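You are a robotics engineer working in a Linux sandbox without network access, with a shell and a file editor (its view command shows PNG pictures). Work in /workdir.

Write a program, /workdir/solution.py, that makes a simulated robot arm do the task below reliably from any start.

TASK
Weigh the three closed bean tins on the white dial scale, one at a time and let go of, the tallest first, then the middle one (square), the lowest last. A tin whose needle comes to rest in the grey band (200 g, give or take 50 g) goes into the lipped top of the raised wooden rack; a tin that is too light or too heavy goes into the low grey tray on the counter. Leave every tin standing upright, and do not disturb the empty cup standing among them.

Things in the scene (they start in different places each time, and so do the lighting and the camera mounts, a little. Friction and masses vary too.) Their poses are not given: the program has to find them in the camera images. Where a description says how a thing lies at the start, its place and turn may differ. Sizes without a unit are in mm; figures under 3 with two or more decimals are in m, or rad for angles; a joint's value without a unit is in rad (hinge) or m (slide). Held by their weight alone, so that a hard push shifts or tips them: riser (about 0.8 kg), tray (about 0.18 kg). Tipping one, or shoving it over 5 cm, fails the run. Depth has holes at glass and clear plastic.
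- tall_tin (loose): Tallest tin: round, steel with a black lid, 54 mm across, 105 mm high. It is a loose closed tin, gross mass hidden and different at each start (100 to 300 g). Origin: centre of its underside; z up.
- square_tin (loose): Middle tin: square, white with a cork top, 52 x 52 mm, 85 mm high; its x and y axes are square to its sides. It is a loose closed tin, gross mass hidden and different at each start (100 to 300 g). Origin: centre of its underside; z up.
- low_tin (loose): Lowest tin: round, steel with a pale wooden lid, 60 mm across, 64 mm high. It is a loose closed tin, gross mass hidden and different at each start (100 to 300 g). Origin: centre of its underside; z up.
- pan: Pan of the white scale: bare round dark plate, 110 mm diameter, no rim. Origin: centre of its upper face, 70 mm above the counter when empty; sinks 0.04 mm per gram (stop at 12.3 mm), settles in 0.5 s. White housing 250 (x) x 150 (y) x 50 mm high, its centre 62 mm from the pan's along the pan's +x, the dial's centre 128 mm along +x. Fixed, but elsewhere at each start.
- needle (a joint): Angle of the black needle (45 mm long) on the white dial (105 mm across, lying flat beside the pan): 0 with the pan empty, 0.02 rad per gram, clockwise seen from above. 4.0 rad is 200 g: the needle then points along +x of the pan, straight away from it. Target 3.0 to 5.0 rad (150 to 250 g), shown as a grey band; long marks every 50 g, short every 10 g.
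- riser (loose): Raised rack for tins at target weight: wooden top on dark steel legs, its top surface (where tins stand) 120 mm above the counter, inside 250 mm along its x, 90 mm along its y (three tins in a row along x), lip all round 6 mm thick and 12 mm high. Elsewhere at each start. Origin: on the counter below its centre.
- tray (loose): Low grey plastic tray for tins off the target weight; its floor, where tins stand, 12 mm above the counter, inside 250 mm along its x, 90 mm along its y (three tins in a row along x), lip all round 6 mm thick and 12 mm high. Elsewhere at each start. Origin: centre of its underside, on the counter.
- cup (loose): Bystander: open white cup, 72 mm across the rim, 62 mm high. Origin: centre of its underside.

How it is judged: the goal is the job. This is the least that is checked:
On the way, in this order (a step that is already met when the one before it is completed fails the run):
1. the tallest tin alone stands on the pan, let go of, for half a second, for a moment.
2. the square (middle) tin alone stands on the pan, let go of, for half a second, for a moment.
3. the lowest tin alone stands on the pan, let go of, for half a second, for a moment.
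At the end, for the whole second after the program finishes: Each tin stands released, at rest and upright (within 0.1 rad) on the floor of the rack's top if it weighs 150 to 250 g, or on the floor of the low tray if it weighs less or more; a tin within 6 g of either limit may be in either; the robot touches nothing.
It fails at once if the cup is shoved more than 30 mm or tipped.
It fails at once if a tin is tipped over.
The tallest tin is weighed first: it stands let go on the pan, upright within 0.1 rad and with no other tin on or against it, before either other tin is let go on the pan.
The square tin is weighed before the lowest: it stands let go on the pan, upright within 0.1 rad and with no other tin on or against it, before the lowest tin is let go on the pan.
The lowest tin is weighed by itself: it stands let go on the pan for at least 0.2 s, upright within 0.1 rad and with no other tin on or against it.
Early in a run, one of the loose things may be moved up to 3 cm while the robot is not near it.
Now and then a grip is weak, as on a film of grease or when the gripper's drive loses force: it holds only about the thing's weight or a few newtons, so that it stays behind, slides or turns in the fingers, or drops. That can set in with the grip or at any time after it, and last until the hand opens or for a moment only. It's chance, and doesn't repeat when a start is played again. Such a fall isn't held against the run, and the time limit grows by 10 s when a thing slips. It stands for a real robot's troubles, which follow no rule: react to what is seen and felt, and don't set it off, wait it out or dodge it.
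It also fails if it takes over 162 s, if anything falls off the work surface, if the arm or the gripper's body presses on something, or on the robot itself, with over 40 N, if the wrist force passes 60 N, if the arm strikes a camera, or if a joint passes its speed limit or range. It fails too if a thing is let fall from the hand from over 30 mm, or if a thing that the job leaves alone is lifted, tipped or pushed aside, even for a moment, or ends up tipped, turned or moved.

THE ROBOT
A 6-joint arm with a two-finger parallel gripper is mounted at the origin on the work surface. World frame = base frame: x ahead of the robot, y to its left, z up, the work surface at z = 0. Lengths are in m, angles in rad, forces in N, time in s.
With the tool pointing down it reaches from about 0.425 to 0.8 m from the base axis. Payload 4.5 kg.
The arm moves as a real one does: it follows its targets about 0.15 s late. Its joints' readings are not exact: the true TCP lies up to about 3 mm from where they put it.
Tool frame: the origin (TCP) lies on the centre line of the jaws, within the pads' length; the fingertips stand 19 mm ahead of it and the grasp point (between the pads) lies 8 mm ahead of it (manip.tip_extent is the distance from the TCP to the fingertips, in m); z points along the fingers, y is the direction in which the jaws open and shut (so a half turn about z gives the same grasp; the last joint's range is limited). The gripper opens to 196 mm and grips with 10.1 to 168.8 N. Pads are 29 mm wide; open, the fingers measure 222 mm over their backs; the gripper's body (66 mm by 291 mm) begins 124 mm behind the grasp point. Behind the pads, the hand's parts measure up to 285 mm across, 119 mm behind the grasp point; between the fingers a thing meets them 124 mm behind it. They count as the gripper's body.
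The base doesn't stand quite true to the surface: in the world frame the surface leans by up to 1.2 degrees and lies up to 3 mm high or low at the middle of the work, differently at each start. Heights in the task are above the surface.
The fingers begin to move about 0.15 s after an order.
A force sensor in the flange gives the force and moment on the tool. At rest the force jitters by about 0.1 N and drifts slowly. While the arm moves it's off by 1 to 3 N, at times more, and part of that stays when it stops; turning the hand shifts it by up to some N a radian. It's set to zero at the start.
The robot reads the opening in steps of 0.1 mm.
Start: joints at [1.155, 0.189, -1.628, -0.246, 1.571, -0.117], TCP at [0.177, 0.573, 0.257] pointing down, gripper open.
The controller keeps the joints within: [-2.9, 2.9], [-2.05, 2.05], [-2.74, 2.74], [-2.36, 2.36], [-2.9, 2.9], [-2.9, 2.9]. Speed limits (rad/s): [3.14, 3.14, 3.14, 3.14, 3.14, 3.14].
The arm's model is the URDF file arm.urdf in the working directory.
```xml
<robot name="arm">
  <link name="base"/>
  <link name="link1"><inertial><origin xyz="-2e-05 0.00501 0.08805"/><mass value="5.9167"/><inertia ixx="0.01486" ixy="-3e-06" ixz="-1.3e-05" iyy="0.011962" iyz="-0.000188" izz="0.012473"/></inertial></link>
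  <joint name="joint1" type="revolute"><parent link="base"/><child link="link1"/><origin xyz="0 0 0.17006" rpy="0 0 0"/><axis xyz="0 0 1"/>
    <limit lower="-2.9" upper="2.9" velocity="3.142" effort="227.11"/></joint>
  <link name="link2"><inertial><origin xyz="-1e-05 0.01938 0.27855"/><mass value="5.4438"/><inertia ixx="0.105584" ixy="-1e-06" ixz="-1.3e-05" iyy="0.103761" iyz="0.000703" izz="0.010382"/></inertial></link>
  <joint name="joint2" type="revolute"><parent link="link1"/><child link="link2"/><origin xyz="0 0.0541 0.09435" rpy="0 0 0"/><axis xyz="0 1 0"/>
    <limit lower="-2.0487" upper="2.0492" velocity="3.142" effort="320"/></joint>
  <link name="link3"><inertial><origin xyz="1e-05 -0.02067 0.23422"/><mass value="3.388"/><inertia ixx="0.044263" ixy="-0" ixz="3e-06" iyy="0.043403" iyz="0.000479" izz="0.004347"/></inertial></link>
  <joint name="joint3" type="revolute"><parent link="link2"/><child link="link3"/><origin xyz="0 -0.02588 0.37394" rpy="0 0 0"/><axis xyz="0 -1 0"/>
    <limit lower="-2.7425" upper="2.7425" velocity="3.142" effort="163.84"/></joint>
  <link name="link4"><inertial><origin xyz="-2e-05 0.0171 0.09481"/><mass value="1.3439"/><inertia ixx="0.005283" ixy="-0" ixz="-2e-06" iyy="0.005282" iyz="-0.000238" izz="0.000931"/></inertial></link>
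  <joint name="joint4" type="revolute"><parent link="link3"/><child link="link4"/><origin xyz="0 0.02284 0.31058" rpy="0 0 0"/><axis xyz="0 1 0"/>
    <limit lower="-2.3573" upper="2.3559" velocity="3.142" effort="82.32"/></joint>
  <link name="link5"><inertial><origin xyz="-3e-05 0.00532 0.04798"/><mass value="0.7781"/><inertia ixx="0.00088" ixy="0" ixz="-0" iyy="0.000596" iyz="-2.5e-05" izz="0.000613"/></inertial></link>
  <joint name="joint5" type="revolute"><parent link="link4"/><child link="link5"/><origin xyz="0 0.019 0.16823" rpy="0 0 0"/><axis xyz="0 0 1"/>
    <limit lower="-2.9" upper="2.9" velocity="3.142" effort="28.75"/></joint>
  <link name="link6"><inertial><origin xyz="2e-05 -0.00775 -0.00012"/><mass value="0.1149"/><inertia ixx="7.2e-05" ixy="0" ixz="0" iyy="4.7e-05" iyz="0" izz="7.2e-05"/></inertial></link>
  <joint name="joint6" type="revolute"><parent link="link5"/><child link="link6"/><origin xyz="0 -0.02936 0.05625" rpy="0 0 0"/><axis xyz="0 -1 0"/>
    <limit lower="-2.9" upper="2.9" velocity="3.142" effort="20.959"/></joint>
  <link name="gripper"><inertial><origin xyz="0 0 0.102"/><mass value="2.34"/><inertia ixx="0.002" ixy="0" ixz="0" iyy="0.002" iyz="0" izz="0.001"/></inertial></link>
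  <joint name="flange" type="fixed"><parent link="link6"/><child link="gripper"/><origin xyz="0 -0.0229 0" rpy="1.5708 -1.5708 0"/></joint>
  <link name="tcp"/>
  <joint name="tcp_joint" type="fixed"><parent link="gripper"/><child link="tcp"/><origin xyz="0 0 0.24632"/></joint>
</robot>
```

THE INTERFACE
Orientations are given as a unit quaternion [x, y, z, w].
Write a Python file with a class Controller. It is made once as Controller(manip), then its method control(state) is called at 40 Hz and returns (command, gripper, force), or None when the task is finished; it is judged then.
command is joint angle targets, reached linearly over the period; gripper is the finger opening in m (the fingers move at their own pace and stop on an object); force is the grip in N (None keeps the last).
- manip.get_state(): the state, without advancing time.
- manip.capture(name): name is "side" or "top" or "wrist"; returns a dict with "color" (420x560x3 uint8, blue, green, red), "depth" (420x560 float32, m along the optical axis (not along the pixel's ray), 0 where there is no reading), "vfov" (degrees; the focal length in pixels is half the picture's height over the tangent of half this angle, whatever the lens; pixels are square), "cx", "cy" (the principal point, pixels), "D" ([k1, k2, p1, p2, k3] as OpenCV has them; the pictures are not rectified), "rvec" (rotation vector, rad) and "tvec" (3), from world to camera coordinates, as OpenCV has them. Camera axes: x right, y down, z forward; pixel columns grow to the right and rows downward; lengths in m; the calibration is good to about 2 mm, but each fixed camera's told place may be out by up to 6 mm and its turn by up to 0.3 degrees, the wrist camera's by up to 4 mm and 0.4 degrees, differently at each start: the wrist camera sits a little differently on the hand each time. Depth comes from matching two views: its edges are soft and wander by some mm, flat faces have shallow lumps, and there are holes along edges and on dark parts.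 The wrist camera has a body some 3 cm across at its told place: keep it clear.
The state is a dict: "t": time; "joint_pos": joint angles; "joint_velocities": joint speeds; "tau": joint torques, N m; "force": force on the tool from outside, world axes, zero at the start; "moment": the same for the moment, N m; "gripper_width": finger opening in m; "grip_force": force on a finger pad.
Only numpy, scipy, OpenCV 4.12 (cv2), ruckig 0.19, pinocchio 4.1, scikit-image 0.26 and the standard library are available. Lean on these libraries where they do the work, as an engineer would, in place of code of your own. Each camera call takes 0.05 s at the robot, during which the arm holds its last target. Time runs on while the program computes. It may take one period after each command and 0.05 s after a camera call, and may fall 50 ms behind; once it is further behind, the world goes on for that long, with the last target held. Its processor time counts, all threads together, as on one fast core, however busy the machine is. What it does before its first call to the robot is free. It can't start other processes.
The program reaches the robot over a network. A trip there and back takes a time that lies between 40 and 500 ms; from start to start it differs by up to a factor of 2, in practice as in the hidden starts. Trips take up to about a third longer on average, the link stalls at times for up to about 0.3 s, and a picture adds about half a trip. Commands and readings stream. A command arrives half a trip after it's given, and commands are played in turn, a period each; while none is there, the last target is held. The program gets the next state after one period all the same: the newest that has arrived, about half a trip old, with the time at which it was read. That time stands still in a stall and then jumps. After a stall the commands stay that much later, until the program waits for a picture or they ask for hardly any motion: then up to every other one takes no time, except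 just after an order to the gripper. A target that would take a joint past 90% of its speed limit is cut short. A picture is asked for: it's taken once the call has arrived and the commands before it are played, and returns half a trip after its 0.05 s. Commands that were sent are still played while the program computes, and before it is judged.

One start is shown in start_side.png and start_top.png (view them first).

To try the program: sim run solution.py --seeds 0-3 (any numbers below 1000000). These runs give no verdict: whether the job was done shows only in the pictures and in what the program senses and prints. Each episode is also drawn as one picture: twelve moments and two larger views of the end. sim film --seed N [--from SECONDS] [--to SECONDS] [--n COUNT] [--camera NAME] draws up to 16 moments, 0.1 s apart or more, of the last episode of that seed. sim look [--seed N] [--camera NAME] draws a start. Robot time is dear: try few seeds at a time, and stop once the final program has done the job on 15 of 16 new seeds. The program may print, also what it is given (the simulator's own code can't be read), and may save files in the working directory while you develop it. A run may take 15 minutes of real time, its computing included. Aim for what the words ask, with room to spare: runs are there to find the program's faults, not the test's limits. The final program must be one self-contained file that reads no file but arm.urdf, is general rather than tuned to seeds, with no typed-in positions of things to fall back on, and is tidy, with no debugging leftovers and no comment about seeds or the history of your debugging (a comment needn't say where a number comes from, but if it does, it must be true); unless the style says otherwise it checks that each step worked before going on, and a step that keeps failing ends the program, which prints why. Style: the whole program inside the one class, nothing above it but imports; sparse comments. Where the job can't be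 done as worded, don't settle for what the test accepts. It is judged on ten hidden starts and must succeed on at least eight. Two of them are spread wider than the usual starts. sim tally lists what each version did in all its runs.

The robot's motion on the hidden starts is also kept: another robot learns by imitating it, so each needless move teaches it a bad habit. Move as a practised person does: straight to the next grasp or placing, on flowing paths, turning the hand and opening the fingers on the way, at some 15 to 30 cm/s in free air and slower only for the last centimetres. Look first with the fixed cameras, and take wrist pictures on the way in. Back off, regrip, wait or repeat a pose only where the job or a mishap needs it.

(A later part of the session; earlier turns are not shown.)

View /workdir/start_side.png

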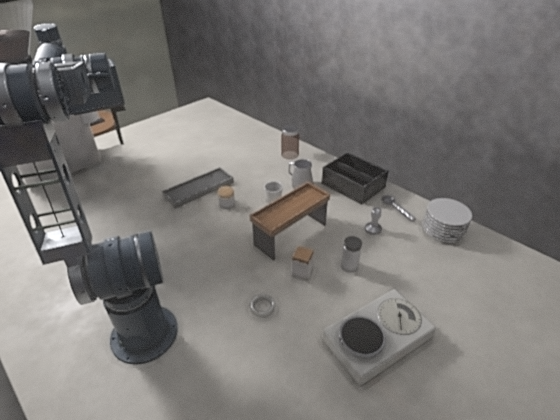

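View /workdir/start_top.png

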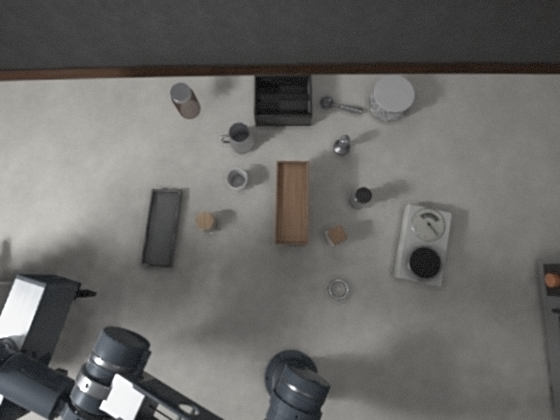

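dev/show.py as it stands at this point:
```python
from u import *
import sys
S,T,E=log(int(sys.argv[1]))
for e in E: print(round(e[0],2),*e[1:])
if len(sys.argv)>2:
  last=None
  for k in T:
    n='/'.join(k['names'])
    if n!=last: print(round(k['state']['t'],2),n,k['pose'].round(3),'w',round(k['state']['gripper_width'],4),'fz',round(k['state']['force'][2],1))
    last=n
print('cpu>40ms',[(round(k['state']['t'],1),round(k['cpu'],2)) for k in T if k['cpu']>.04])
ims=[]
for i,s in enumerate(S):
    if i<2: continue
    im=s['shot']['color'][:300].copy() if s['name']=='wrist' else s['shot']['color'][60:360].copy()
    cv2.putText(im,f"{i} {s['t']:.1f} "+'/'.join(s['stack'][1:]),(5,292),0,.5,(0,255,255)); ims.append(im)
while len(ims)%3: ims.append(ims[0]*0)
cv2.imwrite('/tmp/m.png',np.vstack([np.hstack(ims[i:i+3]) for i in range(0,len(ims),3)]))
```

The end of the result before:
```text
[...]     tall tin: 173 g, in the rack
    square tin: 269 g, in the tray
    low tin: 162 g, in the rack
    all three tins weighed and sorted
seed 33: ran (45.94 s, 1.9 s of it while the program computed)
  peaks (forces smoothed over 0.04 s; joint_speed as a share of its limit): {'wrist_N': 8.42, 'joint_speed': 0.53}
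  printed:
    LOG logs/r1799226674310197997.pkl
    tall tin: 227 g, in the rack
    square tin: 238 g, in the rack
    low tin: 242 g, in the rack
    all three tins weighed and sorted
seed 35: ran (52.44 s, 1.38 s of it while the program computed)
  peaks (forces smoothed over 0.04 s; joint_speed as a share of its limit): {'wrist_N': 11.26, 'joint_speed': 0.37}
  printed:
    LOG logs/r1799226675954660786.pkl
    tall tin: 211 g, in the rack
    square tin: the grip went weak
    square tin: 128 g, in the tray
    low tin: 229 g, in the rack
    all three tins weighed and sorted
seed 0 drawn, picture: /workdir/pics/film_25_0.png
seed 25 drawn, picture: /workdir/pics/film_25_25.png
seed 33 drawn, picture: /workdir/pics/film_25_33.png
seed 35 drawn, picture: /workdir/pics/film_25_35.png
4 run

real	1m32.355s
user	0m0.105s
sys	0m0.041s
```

```bash
cd /workdir; for s in 25 33; do echo == $s; python3 dev/show.py $s v; cp /tmp/m.png /tmp/m$s.png; done
```

View /tmp/m33.png

```text
== 25
0.0 locate rack top True 0.86 [ 0.534  -0.002  -0.0183] moved [ 2.  -2.  -7.5]
0.0 locate tray top True 0.81 [ 0.428  -0.454   0.0517] moved [ 0. -6. 30.]
0.0 locate scale top True 0.92 [0.436  0.398  0.1592] moved [ 0.  -2.   7.5]
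0.0 locate tall top True 0.83 [ 0.414 -0.235  0.   ] moved [ 2. -3.  0.]
0.0 locate square top True 0.56 [ 0.582   0.263  -0.0706] moved [ -2.    3.  -32.7]
0.0 locate low top True 0.54 [ 0.513 -0.065  0.   ] moved [ 1. -1.  0.]
0.0 locate pan top True 0.82 [0.374 0.39  0.   ] moved [-62.  -8.   0.]
0.0 grasp tall [ 0.414 -0.235  0.047  0.484  0.   ] 0.086
4.27 locate tall wrist True 0.78 [ 0.423 -0.237  0.   ] moved [ 9. -2.  0.]
4.27 grasp tall [ 0.423 -0.237  0.047  0.484  0.   ] 0.086
9.18 hold [ 0.   0.  47.2  0. ] [-1.5  0.  47.7  0. ]
9.18 locate pan wrist True 0.46 [0.381 0.394 0.   ] moved [   7.     4.  -159.2]
9.18 dial 312.389582329561
11.61 dial 170.5815806050217
11.83 dial 171.0179129180203
11.83 locate tall wrist True 0.52 [ 0.3822  0.3961 -0.    ] moved [   1.2    2.1 -500. ]
14.67 hold [ 0.6 -0.  47.9  0. ] [-0.5 -0.  47.9  0. ]
14.67 locate rack wrist True 0.75 [ 0.544   0.     -0.0258] moved [10.   2.  -7.5]
16.36 locate tall wrist True 0.56 [ 0.469   0.0035 -0.    ] moved [ 2.9  1.5 25.8]
16.36 grasp square [ 0.582  0.263  0.038 -0.071  0.   ] 0.084
18.74 locate square wrist True 0.71 [ 0.592   0.265  -0.1033] moved [ 10.    2.  -32.7]
18.74 grasp square [ 0.592  0.265  0.038 -0.103  0.   ] 0.084
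21.99 hold [ 0.   0.  38.3  0. ] [-2.  0. 39.  0.]
21.99 locate pan wrist True 0.18 [0.381 0.395 0.   ] moved [0. 1. 0.]
21.99 dial 311.47069845253907
24.11 dial 262.9474938888548
24.34 dial 264.69282314084916
24.55 dial 266.00182007984495
24.77 dial 266.4381523928435
24.77 locate square wrist True 0.59 [0.3825 0.3937 0.0096] moved [ 1.5 -1.3  9.6]
29.34 hold [-0.5  0.  42.9  0. ] [-1.9  0.  43.4  0. ]
29.34 locate tray wrist True 0.64 [ 0.418  -0.434   0.0592] moved [-10.   20.    7.5]
31.23 locate square wrist True 0.6 [ 0.3416 -0.4361  0.0628] moved [1.5 2.5 3.6]
31.23 grasp low [ 0.513 -0.056  0.031 -1.541  0.5  ] 0.092
33.63 locate low wrist True 0.79 [ 0.5215 -0.0707 -0.    ] moved [ 8.5 -5.7 -0. ]
33.63 locate tall wrist False 0.0 [ 0.469   0.0035 -0.    ] moved [0. 0. 0.]
33.63 locate rack wrist False 0.01 [ 0.544   0.     -0.0258] moved [0. 0. 0.]
33.63 grasp low [ 0.521 -0.062  0.031 -1.54   0.5  ] 0.092
37.75 locate low wrist True 0.64 [ 0.5218 -0.0937  0.    ] moved [1. 3. 0.]
42.48 hold [-3.  -0.  28.8  0. ] [-2.4 -0.  28.8  0. ]
42.48 locate pan wrist True 0.19 [0.383 0.396 0.   ] moved [2. 1. 0.]
42.48 dial 311.12528080435175
44.59 dial 158.3642758410614
44.83 dial 158.80060815406
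44.83 locate low wrist True 0.67 [0.384 0.396 0.   ] moved [  1.   0. 750.]
47.89 hold [-1.7 -0.  28.5  0. ] [-2.3 -0.  28.4  0. ]
47.89 locate rack wrist True 0.15 [ 0.542   0.     -0.0258] moved [-2.  0.  0.]
49.73 locate low wrist True 0.83 [ 0.63  -0.002  0.   ] moved [10.   0.  25.8]
0.0 sort/pick/reach/travel/follow [ 0.172  0.572  0.241  1.272 -0.011] w 0.1965 fz 0.0
4.27 sort/pick/reach/follow [ 0.414 -0.235  0.114  0.484 -0.   ] w 0.086 fz -0.2
5.35 sort/pick/close/wait/follow [ 0.423 -0.237  0.047  0.484  0.   ] w 0.086 fz -0.9
5.78 sort/put/travel/follow [ 0.423 -0.237  0.047  0.484  0.   ] w 0.0536 fz 1.8
9.18 sort/put/set_down/follow [0.374 0.39  0.157 0.411 0.   ] w 0.0537 fz -1.2
10.39 sort/put/release/wait/follow [0.382 0.395 0.111 0.5   0.   ] w 0.0537 fz 1.5
10.71 sort/weigh/wait/follow [0.382 0.395 0.111 0.5   0.   ] w 0.0705 fz 0.3
11.83 sort/regrip/close/wait/follow [0.382 0.395 0.111 0.5   0.   ] w 0.078 fz 0.8
12.37 sort/put/travel/follow [0.382 0.395 0.111 0.5   0.   ] w 0.0536 fz 0.8
14.67 sort/put/set_down/follow [ 0.456 -0.     0.213 -0.018  0.   ] w 0.0536 fz -1.0
16.03 sort/put/release/wait/follow [ 0.467  0.002  0.168 -0.026  0.   ] w 0.0536 fz 6.2
16.36 sort/pick/reach/travel/follow [ 0.467  0.002  0.168 -0.026  0.   ] w 0.0703 fz 0.7
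18.74 sort/pick/reach/follow [ 0.582  0.263  0.103 -0.071  0.   ] w 0.084 fz -0.4
19.79 sort/pick/close/wait/follow [ 0.592  0.265  0.038 -0.103  0.   ] w 0.084 fz -0.4
20.22 sort/put/travel/follow [ 0.592  0.265  0.038 -0.103  0.   ] w 0.0519 fz 0.7
21.99 sort/put/set_down/follow [ 0.381  0.394  0.149 -0.     0.   ] w 0.0519 fz -1.2
22.88 sort/put/release/wait/follow [ 0.383  0.395  0.102 -0.     0.   ] w 0.0519 fz 0.7
23.2 sort/weigh/wait/follow [ 0.383  0.395  0.102 -0.     0.   ] w 0.0687 fz 0.3
24.77 sort/regrip/close/wait/follow [ 0.383  0.395  0.102 -0.     0.   ] w 0.076 fz 1.3
25.31 sort/put/travel/follow [ 0.383  0.395  0.102 -0.     0.   ] w 0.0519 fz 1.0
29.34 sort/put/set_down/follow [ 0.351 -0.457  0.101  0.052  0.   ] w 0.0519 fz -3.4
30.9 sort/put/release/wait/follow [ 0.342 -0.439  0.055  0.059  0.   ] w 0.0519 fz 7.0
31.23 sort/pick/reach/travel/follow [ 0.342 -0.439  0.055  0.059  0.   ] w 0.0687 fz 0.5
33.63 sort/pick/reach/follow [ 0.514 -0.109  0.127 -1.54   0.5  ] w 0.092 fz 1.9
35.05 sort/pick/close/wait/follow [ 0.521 -0.062  0.031 -1.54   0.5  ] w 0.092 fz 0.4
35.48 sort/pick/slide_out/shift/follow [ 0.521 -0.062  0.031 -1.54   0.5  ] w 0.0595 fz 1.5
36.03 sort/pick/slide_out/release/wait/follow [ 0.521 -0.088  0.032 -1.54   0.5  ] w 0.0595 fz -1.4
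36.66 sort/pick/slide_out/straighten/shift/follow [ 0.521 -0.088  0.032 -1.54   0.5  ] w 0.0776 fz 0.8
37.75 sort/pick/slide_out/regrip/close/wait/follow [ 0.521 -0.097  0.029 -1.54   0.   ] w 0.084 fz 0.9
38.59 sort/put/travel/follow [ 0.521 -0.097  0.029 -1.54   0.   ] w 0.0595 fz 0.6
42.48 sort/put/set_down/follow [ 0.383  0.393  0.138 -0.751  0.   ] w 0.0595 fz -2.0
43.37 sort/put/release/wait/follow [ 0.385  0.394  0.092 -0.75   0.   ] w 0.0595 fz 2.5
43.7 sort/weigh/wait/follow [ 0.385  0.394  0.092 -0.75   0.   ] w 0.0776 fz 0.8
44.83 sort/regrip/close/wait/follow [ 0.385  0.394  0.092 -0.75   0.   ] w 0.084 fz 1.2
45.37 sort/put/travel/follow [ 0.385  0.394  0.092 -0.75   0.   ] w 0.0595 fz 1.5
47.89 sort/put/set_down/follow [ 0.623 -0.002  0.193 -0.026  0.   ] w 0.0595 fz -1.1
49.38 sort/put/release/wait/follow [ 0.622 -0.002  0.148 -0.026  0.   ] w 0.0595 fz 4.6
49.73 shift/follow [ 0.622 -0.002  0.148 -0.026  0.   ] w 0.0795 fz 0.4
50.81 wait/follow [ 0.622 -0.002  0.218 -0.026  0.   ] w 0.084 fz 0.9
51.01  [ 0.622 -0.002  0.218 -0.026  0.   ] w 0.084 fz 1.0
cpu>40ms [(0.0, 0.71), (4.3, 0.12), (5.8, 0.05), (9.2, 0.19), (11.6, 0.08), (11.8, 0.12), (14.7, 0.12), (16.4, 0.07), (18.7, 0.07), (22.0, 0.05), (24.3, 0.15), (24.6, 0.04), (24.8, 0.1), (25.3, 0.04), (29.3, 0.12), (31.2, 0.15), (33.6, 0.14), (37.8, 0.05), (38.6, 0.05), (42.5, 0.06), (47.9, 0.14), (49.2, 0.06), (49.7, 0.04)]
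== 33
0.0 locate rack top True 0.88 [ 0.54    0.084  -0.0483] moved [  0.   -4.  -37.5]
0.0 locate tray top True 0.81 [ 0.482  -0.422  -0.0033] moved [-2.  -6.   7.5]
0.0 locate scale top True 0.91 [ 0.42    0.33   -0.1583] moved [ 0.  2. 15.]
0.0 locate tall top True 0.47 [0.495 0.149 0.   ] moved [-1.  1.  0.]
0.0 locate square top True 0.58 [0.581  0.192  0.3523] moved [ 1.   0.  32.7]
0.0 locate low top True 0.71 [ 0.66  -0.202  0.   ] moved [ 0. -2.  0.]
0.0 locate pan top True 0.58 [0.363 0.342 0.   ] moved [-57.  12.   0.]
0.0 grasp tall [0.495 0.14  0.049 1.604 0.5  ] 0.076
3.05 locate tall wrist True 0.72 [ 0.5057  0.1685 -0.    ] moved [10.7 19.5 -0. ]
3.05 locate square wrist True 0.76 [0.5847 0.1939 0.2358] moved [   3.7    1.9 -116.5]
3.05 locate rack wrist False 0.04 [ 0.54    0.084  -0.0483] moved [0. 0. 0.]
3.05 grasp tall [0.506 0.168 0.047 1.604 0.   ] 0.068
4.81 locate tall wrist True 0.88 [0.5067 0.1675 0.    ] moved [ 1. -1.  0.]
4.81 locate square wrist True 0.77 [0.5837 0.1929 0.2685] moved [-1.  -1.  32.7]
4.81 locate rack wrist False 0.02 [ 0.54    0.084  -0.0483] moved [0. 0. 0.]
4.81 grasp tall [0.507 0.167 0.047 1.604 0.   ] 0.068
8.91 hold [-0.   0.  47.2 -0. ] [-0.   0.  47.3 -0. ]
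8.91 locate pan wrist True 0.27 [0.359 0.344 0.   ] moved [ -4.    2.  158.3]
8.91 dial 312.152175430093
11.1 dial 224.7104901378473
11.32 dial 224.7104901378473
11.32 locate tall wrist True 0.33 [0.358 0.342 0.   ] moved [  -1.   -2. -500.]
13.64 hold [-1.9  0.  49.5 -0. ] [-0.2  0.  48.3 -0. ]
13.64 locate rack wrist True 0.73 [ 0.546   0.084  -0.0633] moved [  6.   0. -15.]
15.26 locate tall wrist True 0.43 [0.4702 0.0909 0.    ] moved [ 2.   2.  63.3]
15.26 grasp square [0.579 0.192 0.039 0.269 0.25 ] 0.074
17.3 locate square wrist True 0.77 [0.5848 0.1959 0.2553] moved [  1.1   3.  -13.3]
17.3 locate rack wrist True 0.27 [ 0.542   0.086  -0.0558] moved [-4.   2.   7.5]
17.3 grasp square [0.58  0.195 0.039 0.255 0.25 ] 0.074
21.27 hold [ 13.9  -0.   36.5 250. ] [ 13.1  -0.   36.8 250. ]
21.27 locate pan wrist True 0.28 [0.359 0.345 0.   ] moved [0. 1. 0.]
21.27 dial 311.7995811061297
23.43 dial 235.04379112094983
23.64 dial 235.916455746947
23.64 locate square wrist True 0.54 [0.3601 0.3445 0.2359] moved [  1.1  -0.5 -14.1]
26.6 hold [ 0.9  0.  47.6  0. ] [-0.2  0.  47.   0. ]
26.6 locate rack wrist True 0.13 [ 0.542   0.086  -0.0483] moved [0.  0.  7.5]
28.27 locate square wrist True 0.61 [ 0.6221  0.0818 -0.059 ] moved [  2.1  -0.4 -10.8]
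28.27 grasp low [ 0.66  -0.202  0.029 -0.024  0.   ] 0.092
30.62 locate low wrist True 0.79 [ 0.666 -0.203  0.   ] moved [ 6. -1.  0.]
30.62 grasp low [ 0.666 -0.203  0.029 -0.024  0.   ] 0.092
36.12 hold [ 0.   0.  28.8  0. ] [-2.5  0.  29.1  0. ]
36.12 locate pan wrist True 0.26 [0.359 0.345 0.   ] moved [0. 0. 0.]
36.12 dial 312.27686345092246
38.37 dial 239.40711425093562
38.61 dial 239.8434465639342
38.61 locate low wrist True 0.6 [0.361 0.345 0.   ] moved [2. 0. 0.]
41.08 hold [-0.5  0.  31.8  0. ] [-1.9  0.  31.4  0. ]
41.08 locate rack wrist True 0.34 [ 0.544   0.086  -0.0558] moved [ 2.   0.  -7.5]
43.34 locate low wrist True 0.77 [0.554 0.086 0.   ] moved [10.   0.  55.8]
0.0 sort/pick/reach/travel/follow [ 0.173  0.572  0.233  1.272 -0.009] w 0.1965 fz 0.0
4.81 sort/pick/reach/follow [0.506 0.168 0.161 1.604 0.001] w 0.0681 fz 0.1
6.41 sort/pick/close/wait/follow [ 0.507  0.167  0.047  1.604 -0.   ] w 0.068 fz -0.9
6.81 sort/pick/slide_out/shift/follow [ 0.507  0.167  0.047  1.604 -0.   ] w 0.0536 fz 1.8
7.3 sort/put/travel/follow [ 0.507  0.177  0.048  1.604 -0.   ] w 0.0536 fz 2.4
8.91 sort/put/set_down/follow [ 0.363  0.342  0.157  0.592 -0.   ] w 0.0536 fz -1.3
9.88 sort/put/release/wait/follow [ 0.359  0.344  0.11   0.5   -0.   ] w 0.0536 fz 2.1
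10.19 sort/weigh/wait/follow [ 0.359  0.344  0.11   0.5   -0.   ] w 0.0703 fz 0.2
11.32 sort/regrip/close/wait/follow [ 0.359  0.344  0.11   0.5   -0.   ] w 0.078 fz 0.1
11.81 sort/put/travel/follow [ 0.359  0.344  0.11   0.5   -0.   ] w 0.0536 fz -0.0
13.64 sort/put/set_down/follow [ 0.464  0.088  0.215 -0.048 -0.   ] w 0.0536 fz -2.8
14.93 sort/put/release/wait/follow [ 0.468  0.089  0.169 -0.063 -0.   ] w 0.0536 fz 5.2
15.26 sort/pick/reach/travel/follow [ 0.468  0.089  0.169 -0.063 -0.   ] w 0.0716 fz 0.1
17.3 sort/pick/reach/follow [0.612 0.201 0.17  0.268 0.25 ] w 0.074 fz -1.3
18.9 sort/pick/close/wait/follow [0.58  0.195 0.039 0.255 0.25 ] w 0.074 fz -1.4
19.27 sort/put/travel/follow [0.58  0.195 0.039 0.255 0.25 ] w 0.0519 fz 0.5
21.27 sort/put/set_down/follow [0.355 0.343 0.149 0.25  0.25 ] w 0.0519 fz -2.2
22.15 sort/put/release/wait/follow [0.356 0.344 0.102 0.25  0.25 ] w 0.0519 fz 0.7
22.47 sort/weigh/straighten/shift/follow [0.356 0.344 0.102 0.25  0.25 ] w 0.0687 fz -0.4
23.27 sort/weigh/wait/follow [0.359 0.345 0.108 0.25  0.   ] w 0.076 fz -0.4
23.64 sort/regrip/close/wait/follow [0.359 0.345 0.108 0.25  0.   ] w 0.076 fz -0.7
24.19 sort/put/travel/follow [0.359 0.345 0.108 0.25  0.   ] w 0.0519 fz -0.4
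26.6 sort/put/set_down/follow [ 0.619  0.082  0.213 -0.055  0.   ] w 0.0519 fz -4.5
27.95 sort/put/release/wait/follow [ 0.62   0.082  0.167 -0.048  0.   ] w 0.0519 fz 8.0
28.27 sort/pick/reach/travel/follow [ 0.62   0.082  0.167 -0.048  0.   ] w 0.0698 fz 0.1
30.62 sort/pick/reach/follow [ 0.66  -0.202  0.084 -0.024  0.   ] w 0.092 fz -0.5
31.77 sort/pick/close/wait/follow [ 0.666 -0.203  0.029 -0.024  0.   ] w 0.092 fz -1.0
32.19 sort/put/travel/follow [ 0.666 -0.203  0.029 -0.024  0.   ] w 0.0595 fz 0.8
36.12 sort/put/set_down/follow [ 0.359  0.345  0.139 -0.     0.   ] w 0.0595 fz -2.8
37.1 sort/put/release/wait/follow [ 0.361  0.345  0.092 -0.     0.   ] w 0.0595 fz 0.8
37.48 sort/weigh/wait/follow [ 0.361  0.345  0.092 -0.     0.   ] w 0.0764 fz 0.5
38.61 sort/regrip/close/wait/follow [ 0.361  0.345  0.092 -0.     0.   ] w 0.084 fz 0.9
39.09 sort/put/travel/follow [ 0.361  0.345  0.092 -0.     0.   ] w 0.0595 fz 0.7
41.08 sort/put/set_down/follow [ 0.542  0.086  0.292 -0.049  0.   ] w 0.0595 fz -2.5
43.02 sort/put/release/wait/follow [ 0.546  0.086  0.152 -0.056  0.   ] w 0.0595 fz 3.5
43.34 shift/follow [ 0.546  0.086  0.152 -0.056  0.   ] w 0.0776 fz -0.7
44.39 wait/follow [ 0.546  0.086  0.217 -0.056  0.   ] w 0.084 fz -0.2
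44.59  [ 0.546  0.086  0.217 -0.056  0.   ] w 0.084 fz -1.0
cpu>40ms [(0.0, 1.03), (3.0, 1.11), (4.8, 0.55), (8.9, 0.05), (11.3, 0.05), (13.6, 0.13), (15.3, 0.11), (17.3, 0.2), (21.3, 0.05), (23.6, 0.1), (24.2, 0.04), (26.6, 0.12), (28.3, 0.1), (30.6, 0.05), (32.2, 0.11), (36.1, 0.06), (38.6, 0.13), (41.1, 0.12)]
```

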